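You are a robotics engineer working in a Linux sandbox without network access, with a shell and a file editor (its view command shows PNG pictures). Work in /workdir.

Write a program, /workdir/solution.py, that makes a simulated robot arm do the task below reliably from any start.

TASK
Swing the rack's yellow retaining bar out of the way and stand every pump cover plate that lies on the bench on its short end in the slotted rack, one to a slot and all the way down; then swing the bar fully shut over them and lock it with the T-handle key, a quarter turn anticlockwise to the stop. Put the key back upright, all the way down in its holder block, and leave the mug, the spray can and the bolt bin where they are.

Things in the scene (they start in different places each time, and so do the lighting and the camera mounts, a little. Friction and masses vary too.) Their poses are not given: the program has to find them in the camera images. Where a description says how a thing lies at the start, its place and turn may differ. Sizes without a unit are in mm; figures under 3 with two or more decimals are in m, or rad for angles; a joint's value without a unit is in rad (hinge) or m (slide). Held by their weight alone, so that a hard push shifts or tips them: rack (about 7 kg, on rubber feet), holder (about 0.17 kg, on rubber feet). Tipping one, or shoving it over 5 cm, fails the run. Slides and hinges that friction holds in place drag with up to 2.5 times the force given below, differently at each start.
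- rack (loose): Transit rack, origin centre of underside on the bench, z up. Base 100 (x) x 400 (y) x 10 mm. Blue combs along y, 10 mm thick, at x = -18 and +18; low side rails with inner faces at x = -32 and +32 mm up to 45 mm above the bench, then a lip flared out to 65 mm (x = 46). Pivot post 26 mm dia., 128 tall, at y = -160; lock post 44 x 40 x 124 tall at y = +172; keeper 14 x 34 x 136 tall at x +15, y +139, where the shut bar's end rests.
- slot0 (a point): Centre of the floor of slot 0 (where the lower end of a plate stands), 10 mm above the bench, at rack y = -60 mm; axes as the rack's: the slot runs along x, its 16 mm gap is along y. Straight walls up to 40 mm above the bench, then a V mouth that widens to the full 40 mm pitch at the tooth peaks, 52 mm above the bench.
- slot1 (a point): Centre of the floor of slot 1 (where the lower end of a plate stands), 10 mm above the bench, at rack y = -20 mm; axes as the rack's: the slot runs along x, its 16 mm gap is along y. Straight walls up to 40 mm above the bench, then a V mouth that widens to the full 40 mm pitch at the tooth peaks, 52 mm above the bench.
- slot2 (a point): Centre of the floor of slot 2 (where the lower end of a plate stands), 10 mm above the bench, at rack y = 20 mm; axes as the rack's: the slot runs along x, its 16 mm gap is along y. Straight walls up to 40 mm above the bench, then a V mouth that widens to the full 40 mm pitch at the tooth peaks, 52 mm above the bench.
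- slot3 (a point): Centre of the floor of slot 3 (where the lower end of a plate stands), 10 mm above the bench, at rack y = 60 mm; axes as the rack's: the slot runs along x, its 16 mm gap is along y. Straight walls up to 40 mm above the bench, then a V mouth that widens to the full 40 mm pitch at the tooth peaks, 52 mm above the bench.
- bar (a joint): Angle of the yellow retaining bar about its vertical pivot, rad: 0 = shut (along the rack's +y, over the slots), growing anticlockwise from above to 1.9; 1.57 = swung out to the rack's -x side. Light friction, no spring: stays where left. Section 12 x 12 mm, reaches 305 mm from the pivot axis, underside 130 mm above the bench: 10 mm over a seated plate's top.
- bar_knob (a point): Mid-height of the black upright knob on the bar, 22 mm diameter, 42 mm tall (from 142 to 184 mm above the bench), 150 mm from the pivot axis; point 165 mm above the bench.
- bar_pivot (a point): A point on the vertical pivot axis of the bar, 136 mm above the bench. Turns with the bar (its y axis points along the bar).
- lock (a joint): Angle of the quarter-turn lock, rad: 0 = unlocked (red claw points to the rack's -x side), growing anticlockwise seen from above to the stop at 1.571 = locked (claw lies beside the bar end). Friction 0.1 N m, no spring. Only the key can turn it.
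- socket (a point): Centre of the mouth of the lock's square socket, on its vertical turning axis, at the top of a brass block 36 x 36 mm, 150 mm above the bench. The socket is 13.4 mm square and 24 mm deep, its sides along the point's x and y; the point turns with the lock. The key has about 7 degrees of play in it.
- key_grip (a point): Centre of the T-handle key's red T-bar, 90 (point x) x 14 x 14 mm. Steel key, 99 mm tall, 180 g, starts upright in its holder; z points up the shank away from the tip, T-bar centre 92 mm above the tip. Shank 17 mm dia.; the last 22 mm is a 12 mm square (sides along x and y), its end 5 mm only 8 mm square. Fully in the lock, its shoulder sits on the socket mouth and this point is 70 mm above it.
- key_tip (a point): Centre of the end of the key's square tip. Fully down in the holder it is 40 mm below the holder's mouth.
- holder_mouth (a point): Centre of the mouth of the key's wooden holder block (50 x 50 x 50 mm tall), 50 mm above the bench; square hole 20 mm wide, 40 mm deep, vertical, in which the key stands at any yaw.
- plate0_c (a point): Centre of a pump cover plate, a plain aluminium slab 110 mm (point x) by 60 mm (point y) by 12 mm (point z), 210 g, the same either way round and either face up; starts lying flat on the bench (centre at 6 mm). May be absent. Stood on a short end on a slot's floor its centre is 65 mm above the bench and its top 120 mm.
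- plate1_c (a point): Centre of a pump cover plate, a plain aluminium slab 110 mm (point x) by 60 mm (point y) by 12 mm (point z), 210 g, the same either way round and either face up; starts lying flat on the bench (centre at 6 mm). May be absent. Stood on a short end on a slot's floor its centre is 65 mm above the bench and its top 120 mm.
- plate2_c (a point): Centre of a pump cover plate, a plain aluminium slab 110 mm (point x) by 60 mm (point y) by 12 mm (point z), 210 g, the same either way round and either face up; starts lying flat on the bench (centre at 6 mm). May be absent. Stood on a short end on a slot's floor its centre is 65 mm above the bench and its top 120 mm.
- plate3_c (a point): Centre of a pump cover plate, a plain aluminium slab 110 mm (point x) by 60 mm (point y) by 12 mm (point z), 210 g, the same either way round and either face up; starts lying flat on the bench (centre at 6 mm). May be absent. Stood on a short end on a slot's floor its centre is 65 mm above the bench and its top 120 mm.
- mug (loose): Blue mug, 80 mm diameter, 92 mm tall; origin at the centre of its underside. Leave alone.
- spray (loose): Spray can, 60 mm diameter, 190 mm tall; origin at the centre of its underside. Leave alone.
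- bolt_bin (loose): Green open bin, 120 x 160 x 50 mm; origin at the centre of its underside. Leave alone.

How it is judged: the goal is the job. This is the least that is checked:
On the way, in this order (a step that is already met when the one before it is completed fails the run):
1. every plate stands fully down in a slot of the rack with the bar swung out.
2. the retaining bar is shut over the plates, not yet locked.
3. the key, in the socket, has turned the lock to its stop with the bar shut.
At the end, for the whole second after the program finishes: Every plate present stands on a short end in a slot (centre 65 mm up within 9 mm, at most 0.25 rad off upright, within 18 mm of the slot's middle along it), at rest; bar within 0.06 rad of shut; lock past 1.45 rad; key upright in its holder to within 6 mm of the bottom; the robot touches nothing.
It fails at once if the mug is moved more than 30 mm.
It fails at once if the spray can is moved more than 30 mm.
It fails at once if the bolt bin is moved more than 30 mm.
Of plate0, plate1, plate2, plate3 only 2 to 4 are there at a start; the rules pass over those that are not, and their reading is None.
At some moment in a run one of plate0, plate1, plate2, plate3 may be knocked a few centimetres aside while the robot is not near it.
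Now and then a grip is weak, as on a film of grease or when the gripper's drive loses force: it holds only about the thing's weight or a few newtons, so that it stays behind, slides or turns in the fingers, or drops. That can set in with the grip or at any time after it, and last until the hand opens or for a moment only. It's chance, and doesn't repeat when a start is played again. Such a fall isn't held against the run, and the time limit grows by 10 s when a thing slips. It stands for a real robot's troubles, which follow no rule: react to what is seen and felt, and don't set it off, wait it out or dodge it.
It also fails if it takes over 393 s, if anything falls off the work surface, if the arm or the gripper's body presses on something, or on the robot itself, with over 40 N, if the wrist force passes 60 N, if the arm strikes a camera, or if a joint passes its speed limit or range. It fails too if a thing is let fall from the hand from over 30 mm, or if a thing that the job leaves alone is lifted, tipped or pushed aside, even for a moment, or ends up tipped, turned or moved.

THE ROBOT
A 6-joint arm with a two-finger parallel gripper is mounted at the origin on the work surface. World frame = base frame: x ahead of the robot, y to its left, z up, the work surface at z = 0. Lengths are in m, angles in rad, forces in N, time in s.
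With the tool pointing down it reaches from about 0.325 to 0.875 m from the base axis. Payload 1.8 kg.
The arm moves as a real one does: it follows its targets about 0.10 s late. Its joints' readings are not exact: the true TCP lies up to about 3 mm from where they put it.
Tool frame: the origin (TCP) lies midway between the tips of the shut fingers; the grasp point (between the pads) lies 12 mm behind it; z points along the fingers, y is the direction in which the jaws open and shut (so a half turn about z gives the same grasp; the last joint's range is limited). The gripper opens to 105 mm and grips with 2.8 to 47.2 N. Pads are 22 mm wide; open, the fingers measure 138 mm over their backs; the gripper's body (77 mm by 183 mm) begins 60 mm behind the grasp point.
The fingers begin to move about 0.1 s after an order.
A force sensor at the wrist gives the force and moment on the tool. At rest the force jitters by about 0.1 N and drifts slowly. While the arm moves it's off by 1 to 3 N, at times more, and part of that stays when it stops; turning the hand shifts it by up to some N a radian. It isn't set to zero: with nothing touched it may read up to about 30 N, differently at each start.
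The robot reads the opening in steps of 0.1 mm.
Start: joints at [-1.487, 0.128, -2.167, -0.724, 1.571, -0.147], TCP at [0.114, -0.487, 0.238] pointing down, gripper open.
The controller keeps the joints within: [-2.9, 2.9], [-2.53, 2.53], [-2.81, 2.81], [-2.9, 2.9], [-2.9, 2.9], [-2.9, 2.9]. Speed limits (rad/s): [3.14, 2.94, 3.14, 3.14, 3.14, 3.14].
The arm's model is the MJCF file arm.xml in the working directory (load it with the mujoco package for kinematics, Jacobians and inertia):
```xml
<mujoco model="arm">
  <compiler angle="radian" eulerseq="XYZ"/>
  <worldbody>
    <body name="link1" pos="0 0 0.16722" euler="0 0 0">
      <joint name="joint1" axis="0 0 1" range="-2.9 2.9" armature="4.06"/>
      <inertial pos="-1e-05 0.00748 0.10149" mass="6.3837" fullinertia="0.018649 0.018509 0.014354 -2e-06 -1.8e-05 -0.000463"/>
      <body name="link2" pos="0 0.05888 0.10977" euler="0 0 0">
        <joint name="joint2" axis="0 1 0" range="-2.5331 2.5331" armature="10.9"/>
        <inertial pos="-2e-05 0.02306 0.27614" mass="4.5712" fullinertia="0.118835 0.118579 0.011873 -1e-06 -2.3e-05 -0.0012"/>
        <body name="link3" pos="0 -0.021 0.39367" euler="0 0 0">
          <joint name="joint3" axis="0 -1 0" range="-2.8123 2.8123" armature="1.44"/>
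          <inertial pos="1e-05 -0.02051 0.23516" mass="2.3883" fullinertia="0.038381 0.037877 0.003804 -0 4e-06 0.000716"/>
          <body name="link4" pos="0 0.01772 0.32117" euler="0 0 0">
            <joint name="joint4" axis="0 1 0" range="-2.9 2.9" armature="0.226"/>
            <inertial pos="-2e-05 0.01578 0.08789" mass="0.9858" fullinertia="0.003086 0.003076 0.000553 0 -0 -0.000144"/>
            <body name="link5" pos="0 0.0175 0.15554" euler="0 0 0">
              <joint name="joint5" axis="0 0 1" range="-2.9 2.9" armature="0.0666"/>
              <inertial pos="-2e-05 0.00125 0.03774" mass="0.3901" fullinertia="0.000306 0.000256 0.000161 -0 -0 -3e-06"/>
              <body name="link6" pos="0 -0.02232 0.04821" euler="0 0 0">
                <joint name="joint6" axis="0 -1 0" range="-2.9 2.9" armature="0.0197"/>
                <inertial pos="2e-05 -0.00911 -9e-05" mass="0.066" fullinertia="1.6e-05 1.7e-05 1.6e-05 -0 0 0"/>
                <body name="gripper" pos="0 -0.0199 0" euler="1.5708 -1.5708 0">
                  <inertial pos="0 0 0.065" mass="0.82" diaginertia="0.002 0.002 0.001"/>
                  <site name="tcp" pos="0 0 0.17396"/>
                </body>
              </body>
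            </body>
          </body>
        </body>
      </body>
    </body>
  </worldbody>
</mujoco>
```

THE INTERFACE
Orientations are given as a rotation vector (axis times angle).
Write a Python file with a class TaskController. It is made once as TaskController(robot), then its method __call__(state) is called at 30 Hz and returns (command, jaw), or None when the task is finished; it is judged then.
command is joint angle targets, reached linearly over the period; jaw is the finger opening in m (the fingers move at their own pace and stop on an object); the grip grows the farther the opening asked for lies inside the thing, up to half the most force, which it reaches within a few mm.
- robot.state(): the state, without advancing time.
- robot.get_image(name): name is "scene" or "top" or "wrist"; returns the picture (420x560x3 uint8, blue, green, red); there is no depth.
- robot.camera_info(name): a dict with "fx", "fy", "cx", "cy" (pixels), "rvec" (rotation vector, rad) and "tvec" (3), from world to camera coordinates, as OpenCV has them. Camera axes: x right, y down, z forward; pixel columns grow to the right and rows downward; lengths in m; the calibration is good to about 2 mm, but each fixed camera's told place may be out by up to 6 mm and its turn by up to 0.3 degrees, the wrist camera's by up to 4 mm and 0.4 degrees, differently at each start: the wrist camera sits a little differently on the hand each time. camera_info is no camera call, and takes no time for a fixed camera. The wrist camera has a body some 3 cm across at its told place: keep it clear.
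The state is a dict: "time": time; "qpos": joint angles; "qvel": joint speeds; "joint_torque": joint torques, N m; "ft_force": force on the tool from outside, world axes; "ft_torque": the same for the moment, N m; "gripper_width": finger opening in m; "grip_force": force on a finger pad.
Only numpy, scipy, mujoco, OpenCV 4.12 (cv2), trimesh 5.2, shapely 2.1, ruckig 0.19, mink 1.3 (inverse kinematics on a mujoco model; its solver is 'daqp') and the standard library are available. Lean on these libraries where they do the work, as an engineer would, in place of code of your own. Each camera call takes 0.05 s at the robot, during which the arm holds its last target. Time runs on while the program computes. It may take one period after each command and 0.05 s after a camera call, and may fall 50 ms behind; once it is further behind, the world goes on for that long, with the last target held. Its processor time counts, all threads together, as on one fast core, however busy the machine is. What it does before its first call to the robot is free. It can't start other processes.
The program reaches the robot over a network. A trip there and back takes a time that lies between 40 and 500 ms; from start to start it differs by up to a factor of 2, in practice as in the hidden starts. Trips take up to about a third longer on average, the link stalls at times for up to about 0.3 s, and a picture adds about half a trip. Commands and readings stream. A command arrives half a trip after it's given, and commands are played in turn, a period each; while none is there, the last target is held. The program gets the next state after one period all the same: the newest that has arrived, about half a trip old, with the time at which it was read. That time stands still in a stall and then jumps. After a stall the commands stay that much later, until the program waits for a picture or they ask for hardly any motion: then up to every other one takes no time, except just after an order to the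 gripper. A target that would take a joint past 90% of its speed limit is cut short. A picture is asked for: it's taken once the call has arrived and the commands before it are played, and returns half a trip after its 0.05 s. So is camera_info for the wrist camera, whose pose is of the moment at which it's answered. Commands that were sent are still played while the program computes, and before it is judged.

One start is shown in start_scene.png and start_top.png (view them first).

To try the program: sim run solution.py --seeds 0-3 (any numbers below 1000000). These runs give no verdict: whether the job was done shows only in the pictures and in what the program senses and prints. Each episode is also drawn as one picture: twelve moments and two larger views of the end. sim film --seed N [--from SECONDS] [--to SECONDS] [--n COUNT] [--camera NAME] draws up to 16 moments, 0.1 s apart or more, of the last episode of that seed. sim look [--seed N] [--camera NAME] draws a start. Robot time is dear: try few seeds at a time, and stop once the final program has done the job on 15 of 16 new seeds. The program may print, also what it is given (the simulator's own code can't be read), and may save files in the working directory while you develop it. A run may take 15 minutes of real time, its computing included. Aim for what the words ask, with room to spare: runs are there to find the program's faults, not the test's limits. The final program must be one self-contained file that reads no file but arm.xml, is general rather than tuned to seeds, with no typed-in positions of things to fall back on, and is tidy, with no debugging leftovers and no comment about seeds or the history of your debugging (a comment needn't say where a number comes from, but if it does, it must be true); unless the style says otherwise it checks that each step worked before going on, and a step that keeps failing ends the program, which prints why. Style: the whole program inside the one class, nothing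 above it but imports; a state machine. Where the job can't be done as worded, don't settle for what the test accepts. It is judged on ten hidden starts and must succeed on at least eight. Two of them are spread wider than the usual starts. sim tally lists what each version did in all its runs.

```bash
cd /workdir; ls -la; cat arm.xml | head -5; sim --help; nproc; python -V
```

View /workdir/start_scene.png

View /workdir/start_top.png

```text
total 616
drwxr-xr-x  3 agent agent   4096 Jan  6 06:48 .
drwxr-xr-x 23 root  root    4096 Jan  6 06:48 ..
-rw-r--r--  1 agent agent   2089 Jan  1  1970 arm.xml
drwxr-xr-x  2 agent agent   4096 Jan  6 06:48 pics
-rw-r--r--  1 agent agent 341840 Jan  1  1970 start_scene.png
-rw-r--r--  1 agent agent 270170 Jan  1  1970 start_top.png
<mujoco model="arm">
  <compiler angle="radian" eulerseq="XYZ"/>
  <worldbody>
    <body name="link1" pos="0 0 0.16722" euler="0 0 0">
      <joint name="joint1" axis="0 0 1" range="-2.9 2.9" armature="4.06"/>
usage: sim [-h] {run,look,film,tally} ...

positional arguments:
  {run,look,film,tally}

options:
  -h, --help            show this help message and exit
4
Python 3.13.15
```

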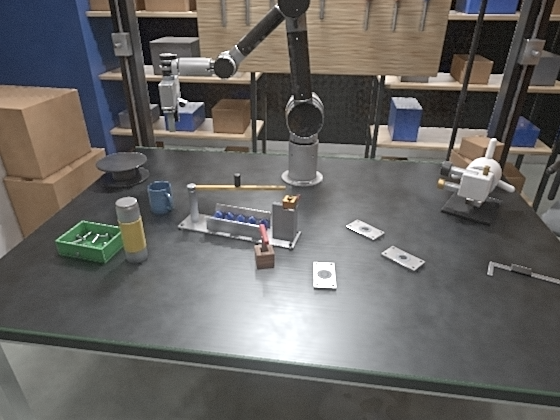

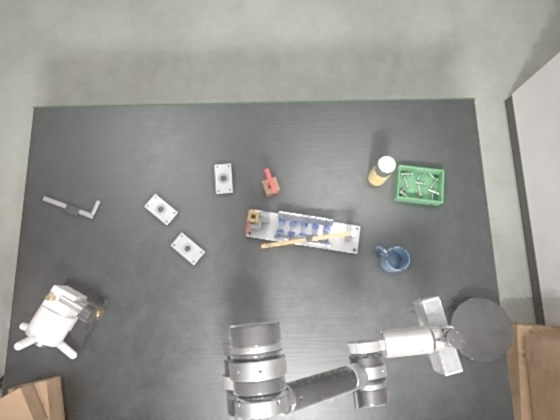

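```bash
cd /workdir; for c in run look film tally; do sim $c --help; done; sim tally; ls pics; pip list 2>/dev/null
```

```text
usage: sim run [-h] [--seeds SEEDS] [--film] program

positional arguments:
  program

options:
  -h, --help     show this help message and exit
  --seeds SEEDS
  --film
usage: sim look [-h] [--seed SEED] [--camera CAMERA]

options:
  -h, --help       show this help message and exit
  --seed SEED
  --camera CAMERA
usage: sim film [-h] [--seed SEED] [--from START] [--to STOP] [--n N]
                [--camera CAMERA]

options:
  -h, --help       show this help message and exit
  --seed SEED
  --from START
  --to STOP
  --n N
  --camera CAMERA
usage: sim tally [-h] [program]

positional arguments:
  program

options:
  -h, --help  show this help message and exit
no runs yet
```

```bash
cd /workdir; for s in 0 1 2 3 4 5 6 7 8 9 10 11; do sim look --seed $s --camera top; done; sim look --seed 0 --camera wrist; sim look --seed 0; ls pics
```

```text
picture: /workdir/pics/look_1.png
picture: /workdir/pics/look_2.png
picture: /workdir/pics/look_3.png
picture: /workdir/pics/look_4.png
picture: /workdir/pics/look_5.png
picture: /workdir/pics/look_6.png
picture: /workdir/pics/look_7.png
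picture: /workdir/pics/look_8.png
picture: /workdir/pics/look_9.png
picture: /workdir/pics/look_10.png
picture: /workdir/pics/look_11.png
picture: /workdir/pics/look_12.png
picture: /workdir/pics/look_13.png
picture: /workdir/pics/look_14.png
look_1.png
look_10.png
look_11.png
look_12.png
look_13.png
look_14.png
look_2.png
look_3.png
look_4.png
look_5.png
look_6.png
look_7.png
look_8.png
look_9.png
```

```bash
cd /workdir; python -c "
import cv2,numpy as np
I=[cv2.imread(f'pics/look_{i}.png') for i in range(1,15)]
print([i.shape for i in I])
cv2.imwrite('m.png',np.vstack([np.hstack([i[:420,:560] for i in I[k*3:k*3+3]]) for k in range(4)]))
"
```

View /workdir/m.png

View /workdir/pics/look_13.png

```text
[(420, 560, 3), (420, 560, 3), (420, 560, 3), (420, 560, 3), (420, 560, 3), (420, 560, 3), (420, 560, 3), (420, 560, 3), (420, 560, 3), (420, 560, 3), (420, 560, 3), (420, 560, 3), (420, 560, 3), (420, 560, 3)]
```

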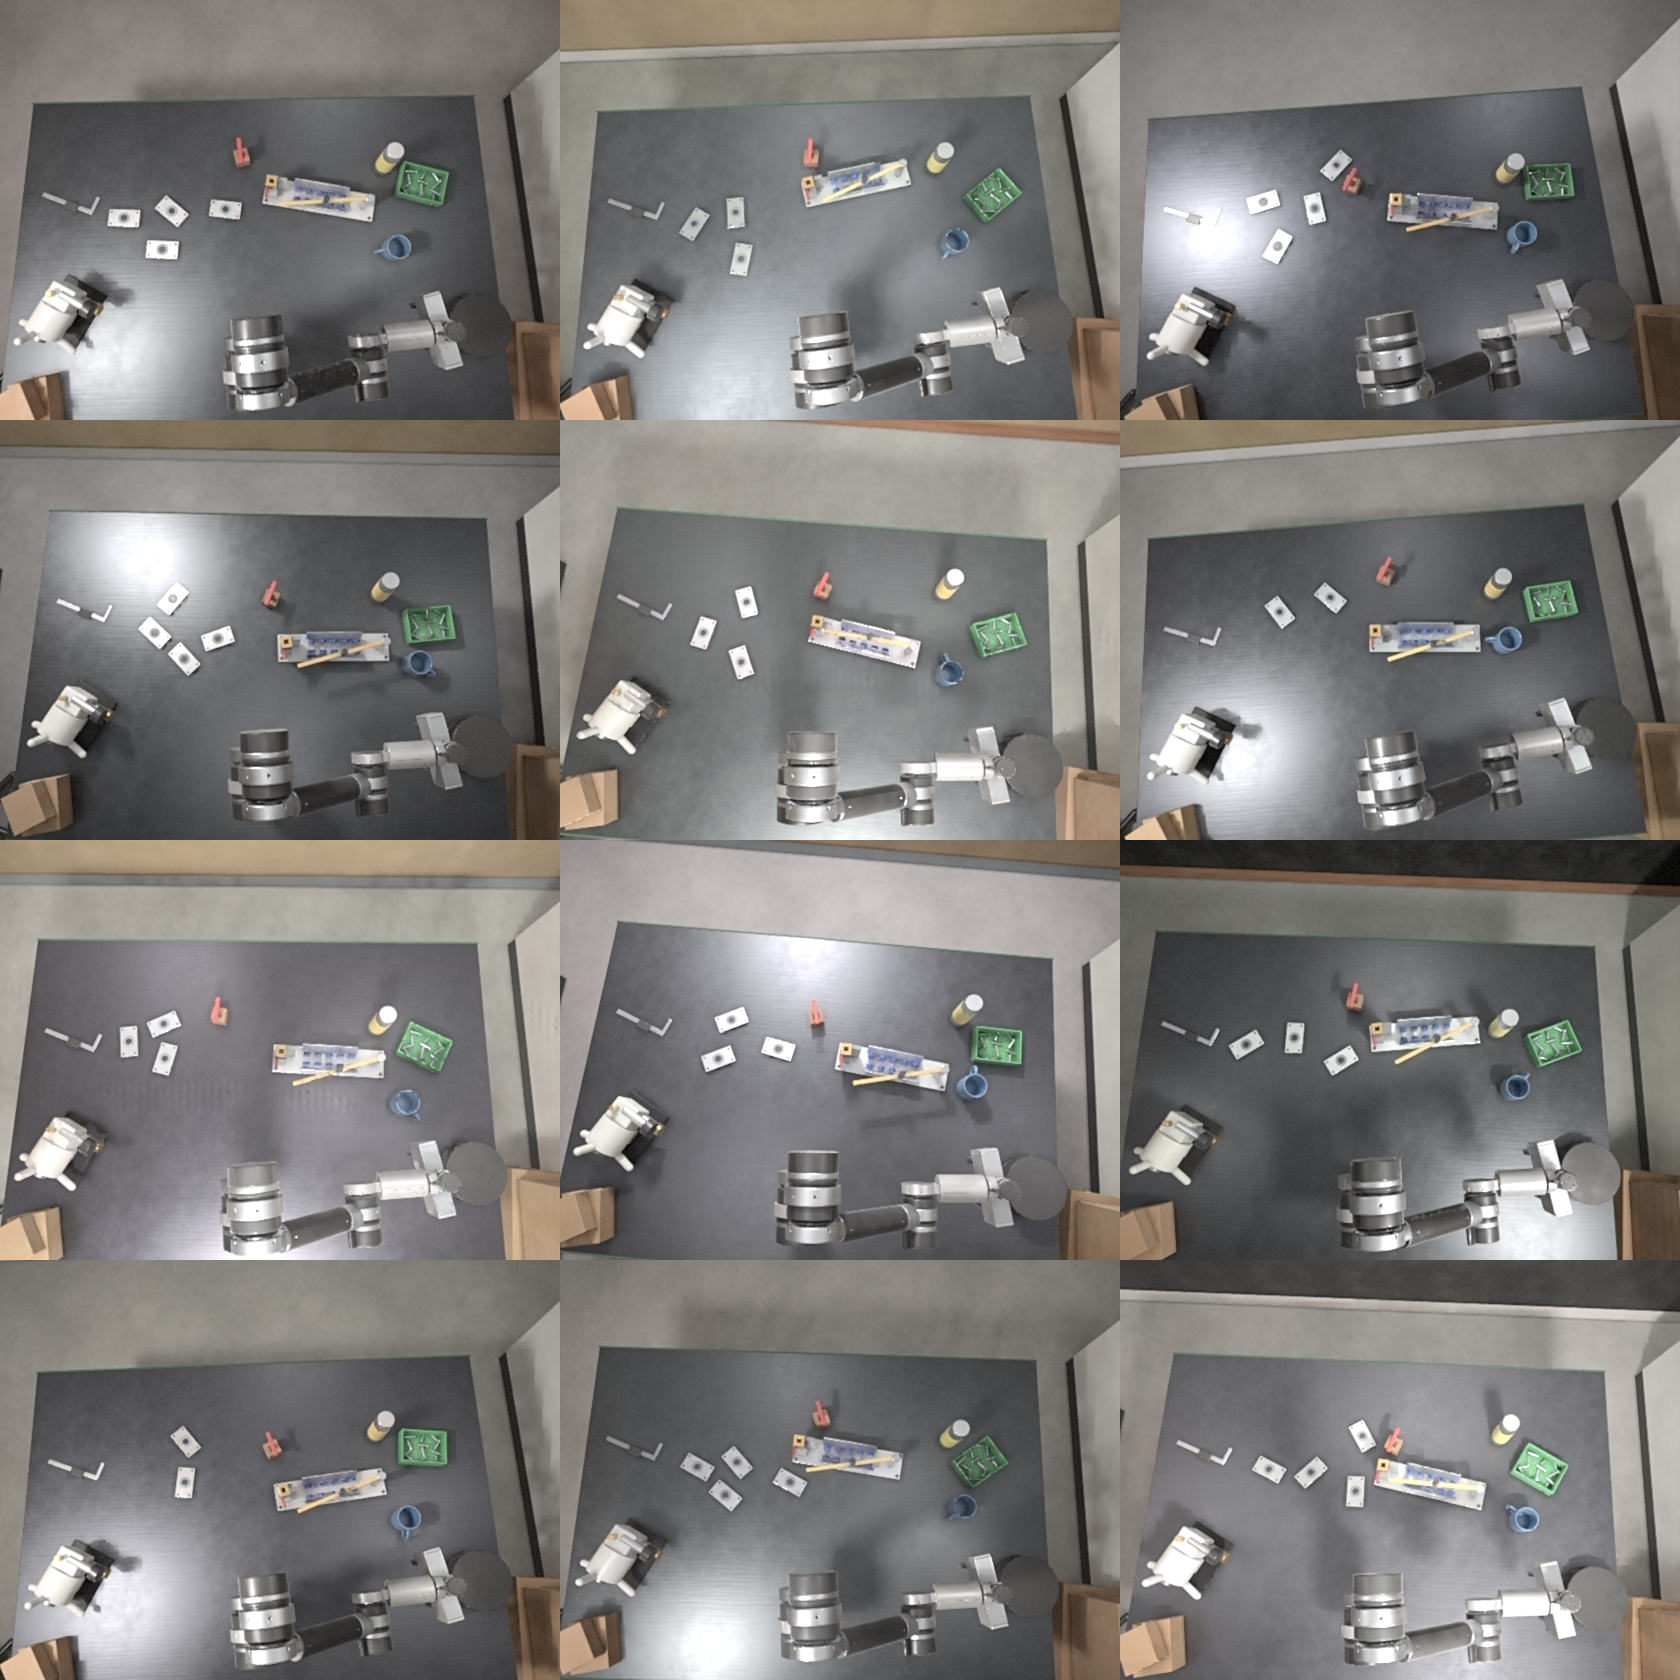

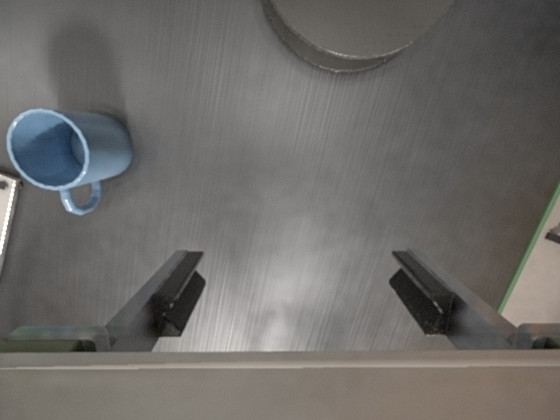

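```bash
mkdir -p /workdir/dev /workdir/data; cd /workdir; cat > dev/probe1.py <<'E'
import numpy as np, mujoco, cv2, pickle, time, mink
from scipy.spatial.transform import Rotation as Rot
class TaskController:
    def __init__(s, robot):
        s.r=robot; s.m=mujoco.MjModel.from_xml_path('arm.xml'); s.c=mink.Configuration(s.m)
        s.t=mink.FrameTask('tcp','site',1.0,0.3,lm_damping=1e-3)
        s.g=s.run(); s.log=[]; s.shots=[]; s.jaw=0.105
    def fk(s,q):
        s.c.update(q); return s.c.get_transform_frame_to_world('tcp','site').as_matrix()
    def ik(s,T,q):
        s.c.update(q); s.t.set_target(mink.SE3.from_matrix(T))
        for i in range(60):
            v=mink.solve_ik(s.c,[s.t],1.0,'daqp',1e-8); v*=min(1,0.4/max(1e-9,abs(v).max())); s.c.integrate_inplace(v,1.0)
            if abs(v).max()<1e-6: break
        return s.c.q.copy()
    def pose(s,p,yaw,tilt=0):
        T=np.eye(4); T[:3,:3]=Rot.from_euler('ZY',[yaw,np.pi+tilt]).as_matrix(); T[:3,3]=p; return T
    def go(s,T):
        q1=s.ik(T,s.q); q0=s.q.copy(); n=int(30*max(0.7,abs(q1-q0).max()*1.6))
        for i in range(1,n+1):
            u=i/n; s.q=q0+(q1-q0)*(10*u**3-15*u**4+6*u**5); yield
        for i in range(12): yield
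    def shot(s,name):
        t0=s.r.state()['time']; im=s.r.get_image(name); ci=s.r.camera_info(name); st=s.r.state()
        s.shots.append(dict(name=name,im=im,ci=ci,st=st,q=s.q.copy(),jaw=s.jaw,T=s.fk(st['qpos']))); 
    def run(s):
        s.q=np.array(s.st['qpos']); T0=s.fk(s.q); print(T0.round(3), s.st)
        for n in('top','scene','wrist'):
            s.shot(n); print(n,s.shots[-1]['ci'])
        ci=s.shots[-1]['ci']; C=np.eye(4); C[:3,:3]=Rot.from_rotvec(ci['rvec']).as_matrix(); C[:3,3]=ci['tvec']
        print((np.linalg.inv(T0)@np.linalg.inv(C)).round(4))
        y0=np.arctan2(-T0[1,0],-T0[0,0]); print('yaw',y0)
        yield from s.go(s.pose([0.114,-0.487,0.33],y0))
        yb=y0+1.34
        for p,y in [([.5,-.15,.33],yb),([.5,-.05,.25],yb),([.5,0,.25],yb+1.57),([.55,.05,.25],yb-1.57),([.68,.1,.22],yb),([.55,.2,.25],yb),([.5,.35,.25],yb),([.5,.35,.15],yb)]:
            yield from s.go(s.pose(p,y)); s.shot('wrist'); print(s.q.round(2))
        for j in(0.06,0.014,0.0):
            s.jaw=j
            for i in range(35): yield
            s.shot('wrist')
        s.shot('scene');s.shot('top')
        pickle.dump((s.shots,s.log),open('data/p1.pkl','wb'))
    def __call__(s,st):
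        s.st=st
        try: next(s.g)
        except StopIteration: return None
        s.log.append((st,s.q.copy(),s.jaw))
        return s.q,s.jaw
E
time sim run dev/probe1.py --seeds 0
```

```text
seed 0: ran (31.21 s)
  peaks (forces smoothed over 0.04 s; joint_speed as a share of its limit): {'wrist_N': 1.8, 'joint_speed': 0.38}
  printed:
    [[ 0.229 -0.973 -0.     0.114]
     [-0.973 -0.229  0.002 -0.486]
     [-0.002 -0.    -1.     0.238]
     [ 0.     0.     0.     1.   ]] {'time': 0.0, 'qpos': array([-1.48670302,  0.12880355, -2.16788637, -0.72373997,  1.57080264,
           -0.14670757]), 'qvel': array([ 0.00185661, -0.00090738, -0.00282611, -0.0016447 , -0.00302685,
            0.00010904]), 'joint_torque': array([ 2.89175713e-02, -1.65966426e+01,  1.26795706e+01, -3.32562373e+00,
           -1.22737761e-02,  1.48052239e-02]), 'ft_force': array([ 3.02392079,  5.72022934, -9.57553125]), 'ft_torque': array([ 0.20028543, -0.01310381,  0.05651492]), 'grip_force': 0.0, 'gripper_width': 0.10541999999999999}
    top {'fx': 420.6314900032784, 'fy': 420.6314900032784, 'cx': 277.2294781041307, 'cy': 208.15884527331096, 'rvec': array([ 2.08655444, -2.13345746,  0.22358206]), 'tvec': array([-0.07132067,  0.51149904,  1.42088511])}
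    scene {'fx': 402.2697157080664, 'fy': 402.2697157080664, 'cx': 271.0484443715208, 'cy': 209.89706739268195, 'rvec': array([ 1.47901462,  1.74599383, -0.9779883 ]), 'tvec': array([ 0.14175299, -0.14320997,  1.69001713])}
    wrist {'fx': 292.87842331970586, 'fy': 292.87842331970586, 'cx': 281.38177543985717, 'cy': 211.64952771973654, 'rvec': array([-0.35419392,  3.06249945,  0.41635733]), 'tvec': array([0.00668837, 0.44643253, 0.52971716])}
    [[-5.000e-04 -9.643e-01 -2.649e-01  7.190e-02]
     [ 1.000e+00 -5.000e-04 -1.000e-04 -6.200e-03]
     [-1.000e-04 -2.649e-01  9.643e-01 -1.539e-01]
     [ 0.000e+00  0.000e+00  0.000e+00  1.000e+00]]
    yaw 1.801593860376106
    [-0.43  0.04 -1.92 -0.4   1.57 -0.43]
    [-0.25  0.11 -2.14 -0.68  1.57 -0.25]
    [-0.15  0.11 -2.15 -0.68  1.57 -1.72]
    [-0.04  0.23 -2.   -0.65  1.57  1.53]
    [ 0.04  0.56 -1.58 -0.57  1.57  0.04]
    [ 0.22  0.3  -1.89 -0.62  1.57  0.22]
    [ 0.49  0.35 -1.81 -0.6   1.57  0.49]
    [ 0.49  0.53 -1.93 -0.89  1.57  0.49]
seed 0 drawn, picture: /workdir/pics/film_1_0.png
1 run

real	0m17.267s
user	0m0.020s
sys	0m0.008s
```

```bash
cd /workdir; python -c "
import cv2,numpy as np,pickle
S,L=pickle.load(open('data/p1.pkl','rb'))
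I=[s['im'] for s in S[3:15]]
cv2.imwrite('m.png',np.vstack([np.hstack(I[k*3:k*3+3]) for k in range(4)]))
from scipy.spatial.transform import Rotation as Rot
for s in S:
    ci=s['ci'];C=np.eye(4); C[:3,:3]=Rot.from_rotvec(ci['rvec']).as_matrix(); C[:3,3]=ci['tvec']
    X=np.linalg.inv(s['T'])@np.linalg.inv(C) if s['name']=='wrist' else np.linalg.inv(C)
    print(s['name'],round(s['st']['time'],2),(X[:3,3]*1000).round(2),np.degrees(Rot.from_matrix(X[:3,:3]).as_rotvec()).round(2),((s['st']['qpos']-s['q'])*1000).round(1),s['st']['ft_force'].round(1),s['st']['gripper_width'])
import matplotlib
"
```

View /workdir/m.png

View /workdir/pics/film_1_0.png

```text
top 0.21 [ 200.82  -79.13 1496.34] [-119.55  122.24  -12.81] [ 0.  0. -0. -0. -0.  0.] [ 3.   5.7 -9.5] 0.10541999999999999
scene 0.53 [1524.53   98.58  750.24] [ -84.74 -100.04   56.03] [ 0. -0. -0. -0. -0.  0.] [ 3.   5.7 -9.6] 0.10541999999999999
wrist 1.02 [  71.88   -6.23 -153.89] [-12.06 -12.06  89.44] [ 0.  0. -0. -0.  0.  0.] [ 3.2  5.8 -9.7] 0.10541999999999999
wrist 4.73 [  71.88   -6.21 -153.89] [-12.06 -12.06  89.44] [ 0.4 -0.1 -0.1  0.5  0.  -0. ] [ 1.7  5.  -9.6] 0.105
wrist 6.33 [  71.88   -6.23 -153.89] [-12.06 -12.06  89.44] [ 1.3  1.6  0.3  0.2  0.  -0.1] [ 1.9  5.1 -9.7] 0.105
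wrist 9.62 [  71.88   -6.23 -153.89] [-12.06 -12.06  89.44] [ 0.   0.  -0.  -0.6  0.   0. ] [ 2.2  3.5 -9.6] 0.105
wrist 15.68 [  71.88   -6.23 -153.89] [-12.06 -12.06  89.44] [-0.  -0.  -0.  -0.  -0.   0.1] [ 3.2  5.6 -9.6] 0.105
wrist 18.98 [  71.88   -6.23 -153.9 ] [-12.06 -12.06  89.44] [ 0.1  0.   0.  -0.1  0.   0. ] [ 1.5  4.8 -9.7] 0.105
wrist 20.63 [  71.88   -6.23 -153.9 ] [-12.06 -12.06  89.44] [ 1.1  1.9  0.2  0.3  0.  -0.1] [ 2.   5.1 -9.7] 0.105
wrist 22.33 [  71.87   -6.18 -153.92] [-12.05 -12.06  89.45] [-1.4 -0.1 -0.1 -0.2 -0.   0.1] [ 2.1  4.9 -9.5] 0.105
wrist 23.97 [  71.88   -6.23 -153.88] [-12.06 -12.06  89.44] [0.6 0.2 0.3 0.2 0.  0.1] [ 1.8  5.2 -9.8] 0.105
wrist 25.64 [  71.88   -6.22 -153.89] [-12.06 -12.06  89.44] [0.6 0.  0.  0.  0.  0.1] [ 1.8  5.2 -9.9] 0.060059999999999995
wrist 27.39 [  71.88   -6.23 -153.89] [-12.06 -12.06  89.44] [ 0.6  0.  -0.  -0.   0.   0.1] [ 1.7  5.2 -9.9] 0.013999999999999999
wrist 29.19 [  71.88   -6.23 -153.89] [-12.06 -12.06  89.44] [ 0.6 -0.   0.  -0.   0.   0.1] [ 1.7  5.1 -9.8] 0.00041999999999999996
scene 29.46 [1524.53   98.58  750.24] [ -84.74 -100.04   56.03] [0.6 0.  0.  0.  0.  0.1] [ 1.7  5.2 -9.8] 0.00041999999999999996
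top 29.83 [ 200.82  -79.13 1496.34] [-119.55  122.24  -12.81] [ 0.6  0.  -0.  -0.   0.   0.1] [ 1.7  5.1 -9.8] 0.00041999999999999996
Traceback (most recent call last):
  File "<string>", line 11, in <module>
    import matplotlib
ModuleNotFoundError: No module named 'matplotlib'
```

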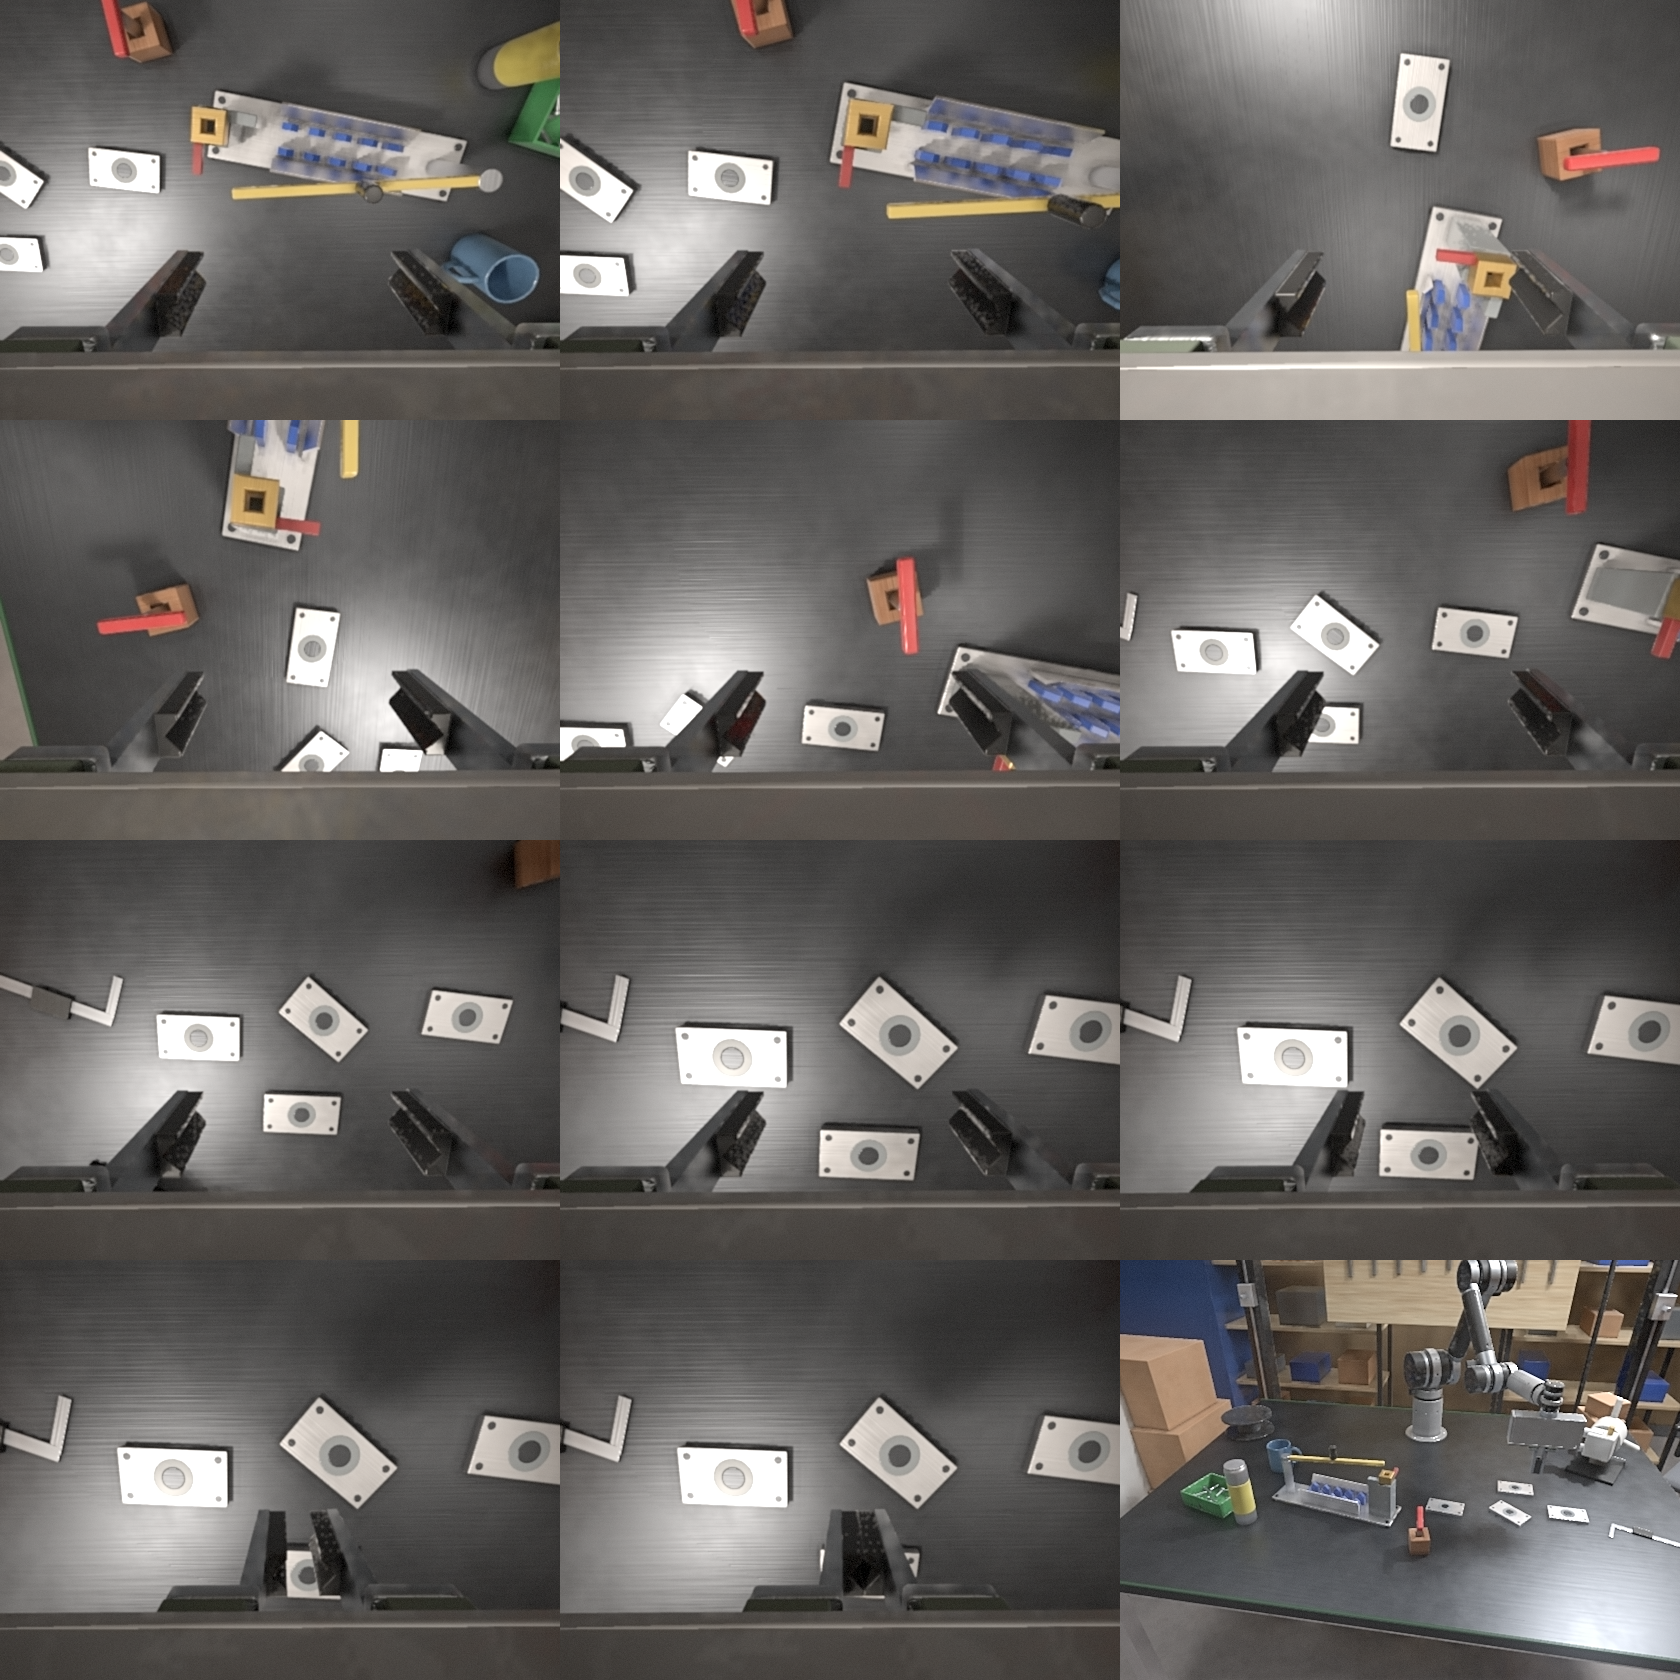

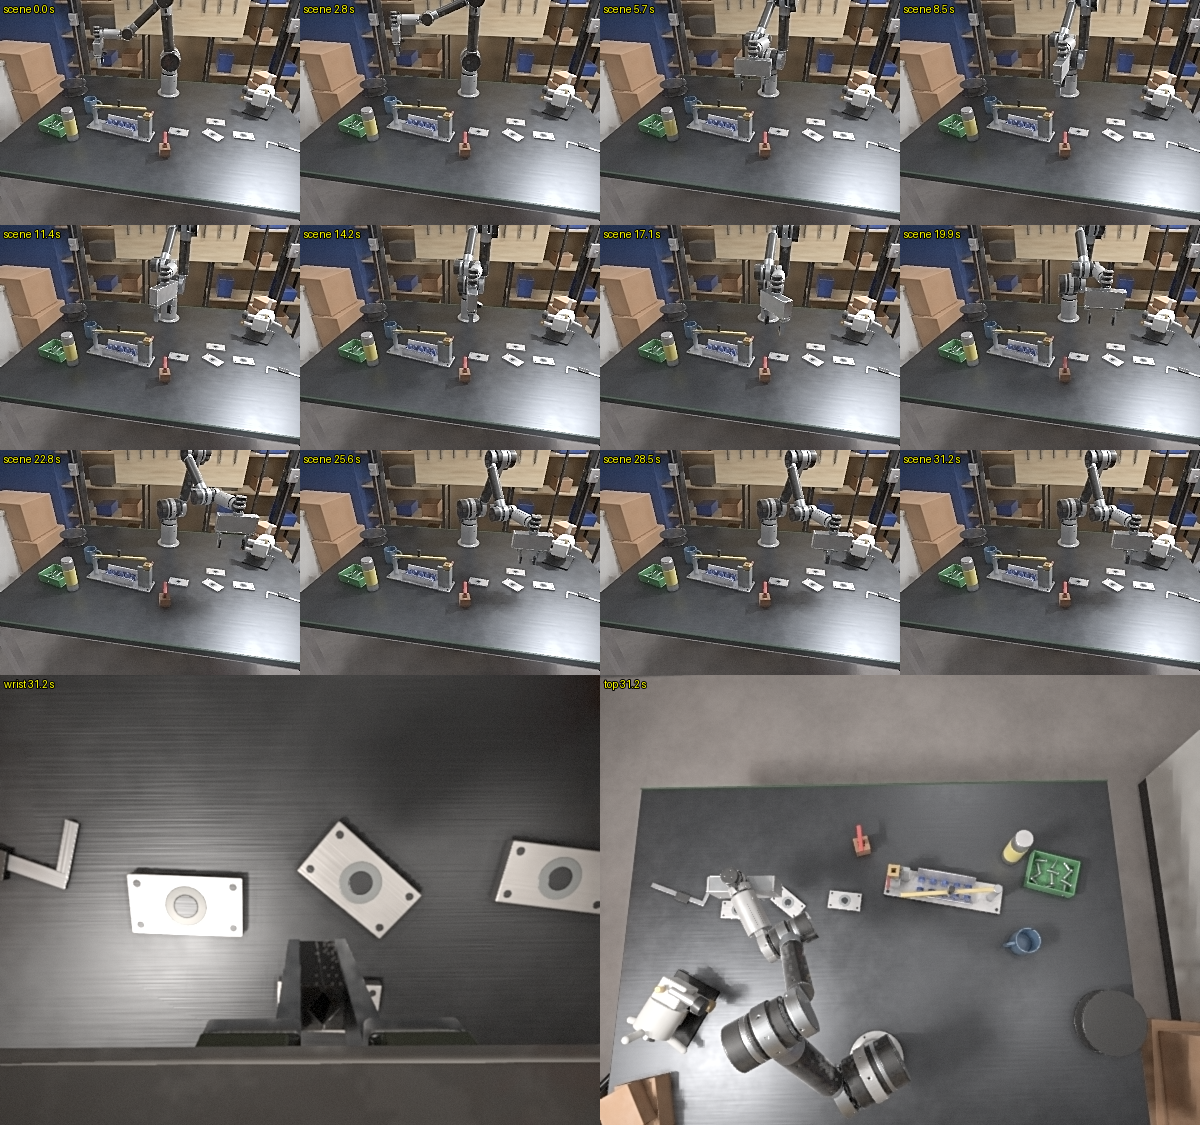

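```bash
cd /workdir; python -c "
import cv2,numpy as np,pickle
S,L=pickle.load(open('data/p1.pkl','rb'))
def c(i,x,y,w=140,h=105): return cv2.resize(S[i]['im'][y:y+h,x:x+w],(560,420),interpolation=cv2.INTER_CUBIC)
I=[c(4,250,75),c(6,200,40),c(7,270,135),c(3,270,90),c(3,390,110),c(4,420,130),c(13,230,245),c(12,230,245),c(10,90,245),c(0,250,150),c(0,150,130),c(1,170,180)]
cv2.imwrite('m.png',np.vstack([np.hstack(I[k*3:k*3+3]) for k in range(4)]))
t=np.array([l[0]['time'] for l in L]);q=np.array([l[0]['qpos'] for l in L]);c=np.array([l[1] for l in L])
for i in range(95,160,2): print(i,round(t[i],3),c[i,0].round(4),q[i,0].round(4),L[i][0]['ft_force'].round(2),L[i][0]['ft_torque'].round(3))
print([(round(l[0]['time'],2),round(l[0]['gripper_width'],4)) for l in L if l[2]==0.06])
"
```

View /workdir/m.png

```text
95 4.208 -0.4318 -0.4336 [ 1.86  5.18 -9.63] [ 0.107 -0.034  0.   ]
97 4.8 -0.4276 -0.4315 [ 1.69  5.13 -9.72] [ 0.101 -0.04  -0.003]
99 4.85 -0.4149 -0.4315 [ 1.66  5.   -9.71] [ 0.092 -0.034  0.002]
101 4.925 -0.3929 -0.4315 [ 1.6   5.05 -9.71] [ 0.094 -0.036 -0.006]
103 5.0 -0.3634 -0.4313 [ 1.59  4.84 -9.58] [ 0.066 -0.031 -0.001]
105 5.067 -0.3305 -0.4288 [  1.29   4.24 -10.26] [ 0.063 -0.002  0.006]
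107 5.125 -0.2988 -0.4219 [ 0.95  4.06 -8.81] [ 0.04  -0.051  0.   ]
109 5.192 -0.2726 -0.4069 [ 1.42  2.82 -8.8 ] [ 0.029 -0.038 -0.004]
111 5.258 -0.2551 -0.3833 [ 2.09  3.55 -8.68] [ 0.047 -0.048  0.001]
113 5.325 -0.247 -0.3558 [  1.44   4.99 -10.71] [ 0.099 -0.032 -0.004]
115 5.358 -0.2457 -0.3418 [ 1.87  4.89 -9.22] [ 0.081 -0.045 -0.015]
117 5.433 -0.2457 -0.3083 [ 1.88  5.25 -9.88] [ 0.104 -0.056  0.005]
119 5.517 -0.2457 -0.2746 [ 1.    5.12 -9.22] [ 0.167 -0.047  0.002]
121 5.592 -0.2457 -0.2544 [ 0.94  6.49 -9.98] [ 0.162 -0.024 -0.003]
123 5.65 -0.2457 -0.2466 [ 1.33  5.87 -9.91] [ 0.163 -0.033 -0.001]
125 5.733 -0.2457 -0.2444 [ 2.03  4.73 -9.33] [ 0.097 -0.033  0.004]
127 5.8 -0.2457 -0.2444 [ 1.88  5.08 -9.63] [ 0.102 -0.042 -0.013]
129 6.375 -0.2456 -0.2444 [ 2.    5.25 -9.83] [ 0.102 -0.047  0.001]
131 6.45 -0.2455 -0.2444 [ 1.87  5.23 -9.7 ] [ 0.106 -0.05  -0.012]
133 6.517 -0.2451 -0.2444 [ 1.86  5.15 -9.7 ] [ 0.104 -0.048 -0.004]
135 6.567 -0.2444 -0.2444 [ 1.85  5.09 -9.77] [ 0.112 -0.051 -0.007]
137 6.65 -0.2434 -0.2444 [ 1.87  5.17 -9.76] [ 0.097 -0.051 -0.006]
139 6.725 -0.2419 -0.2444 [ 1.99  5.17 -9.62] [ 0.115 -0.052 -0.011]
141 6.767 -0.2399 -0.2444 [ 1.87  5.08 -9.75] [ 0.106 -0.057 -0.018]
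143 6.85 -0.2375 -0.2444 [ 2.07  5.14 -9.49] [ 0.108 -0.039 -0.007]
145 6.917 -0.2347 -0.2444 [ 1.42  5.22 -9.28] [ 0.096 -0.05   0.006]
147 6.983 -0.2313 -0.2444 [ 1.71  5.16 -9.43] [ 0.097 -0.046 -0.003]
149 7.05 -0.2276 -0.2444 [ 1.72  4.73 -9.34] [ 0.095 -0.031 -0.014]
151 7.117 -0.2235 -0.2444 [ 1.52  5.18 -9.24] [ 0.087 -0.062 -0.009]
153 7.175 -0.219 -0.2432 [ 1.5   5.22 -9.33] [ 0.088 -0.045 -0.026]
155 7.233 -0.2143 -0.2409 [ 1.77  5.55 -9.84] [ 0.093 -0.046 -0.01 ]
157 7.325 -0.2093 -0.2364 [ 2.12  4.94 -9.64] [ 0.098 -0.051 -0.006]
159 7.375 -0.2041 -0.2335 [ 2.01  4.84 -9.6 ] [ 0.093 -0.065 -0.01 ]
[(23.43, 0.105), (24.0, 0.105), (24.03, 0.105), (24.06, 0.105), (24.06, 0.105), (24.06, 0.105), (24.06, 0.105), (24.06, 0.105), (24.06, 0.105), (24.06, 0.105), (24.3, 0.0986), (24.32, 0.0959), (24.35, 0.0903), (24.4, 0.0812), (24.43, 0.075), (24.47, 0.0687), (24.51, 0.0636), (24.54, 0.0617), (24.57, 0.061), (24.59, 0.0606), (24.62, 0.0603), (24.65, 0.0602), (24.68, 0.0601), (24.73, 0.0601), (24.76, 0.0601), (24.8, 0.0601), (24.84, 0.0601), (24.88, 0.0601), (24.9, 0.0601), (24.93, 0.0601), (24.97, 0.0601), (24.98, 0.0601), (25.0, 0.0601), (25.05, 0.0601), (25.09, 0.0601)]
```

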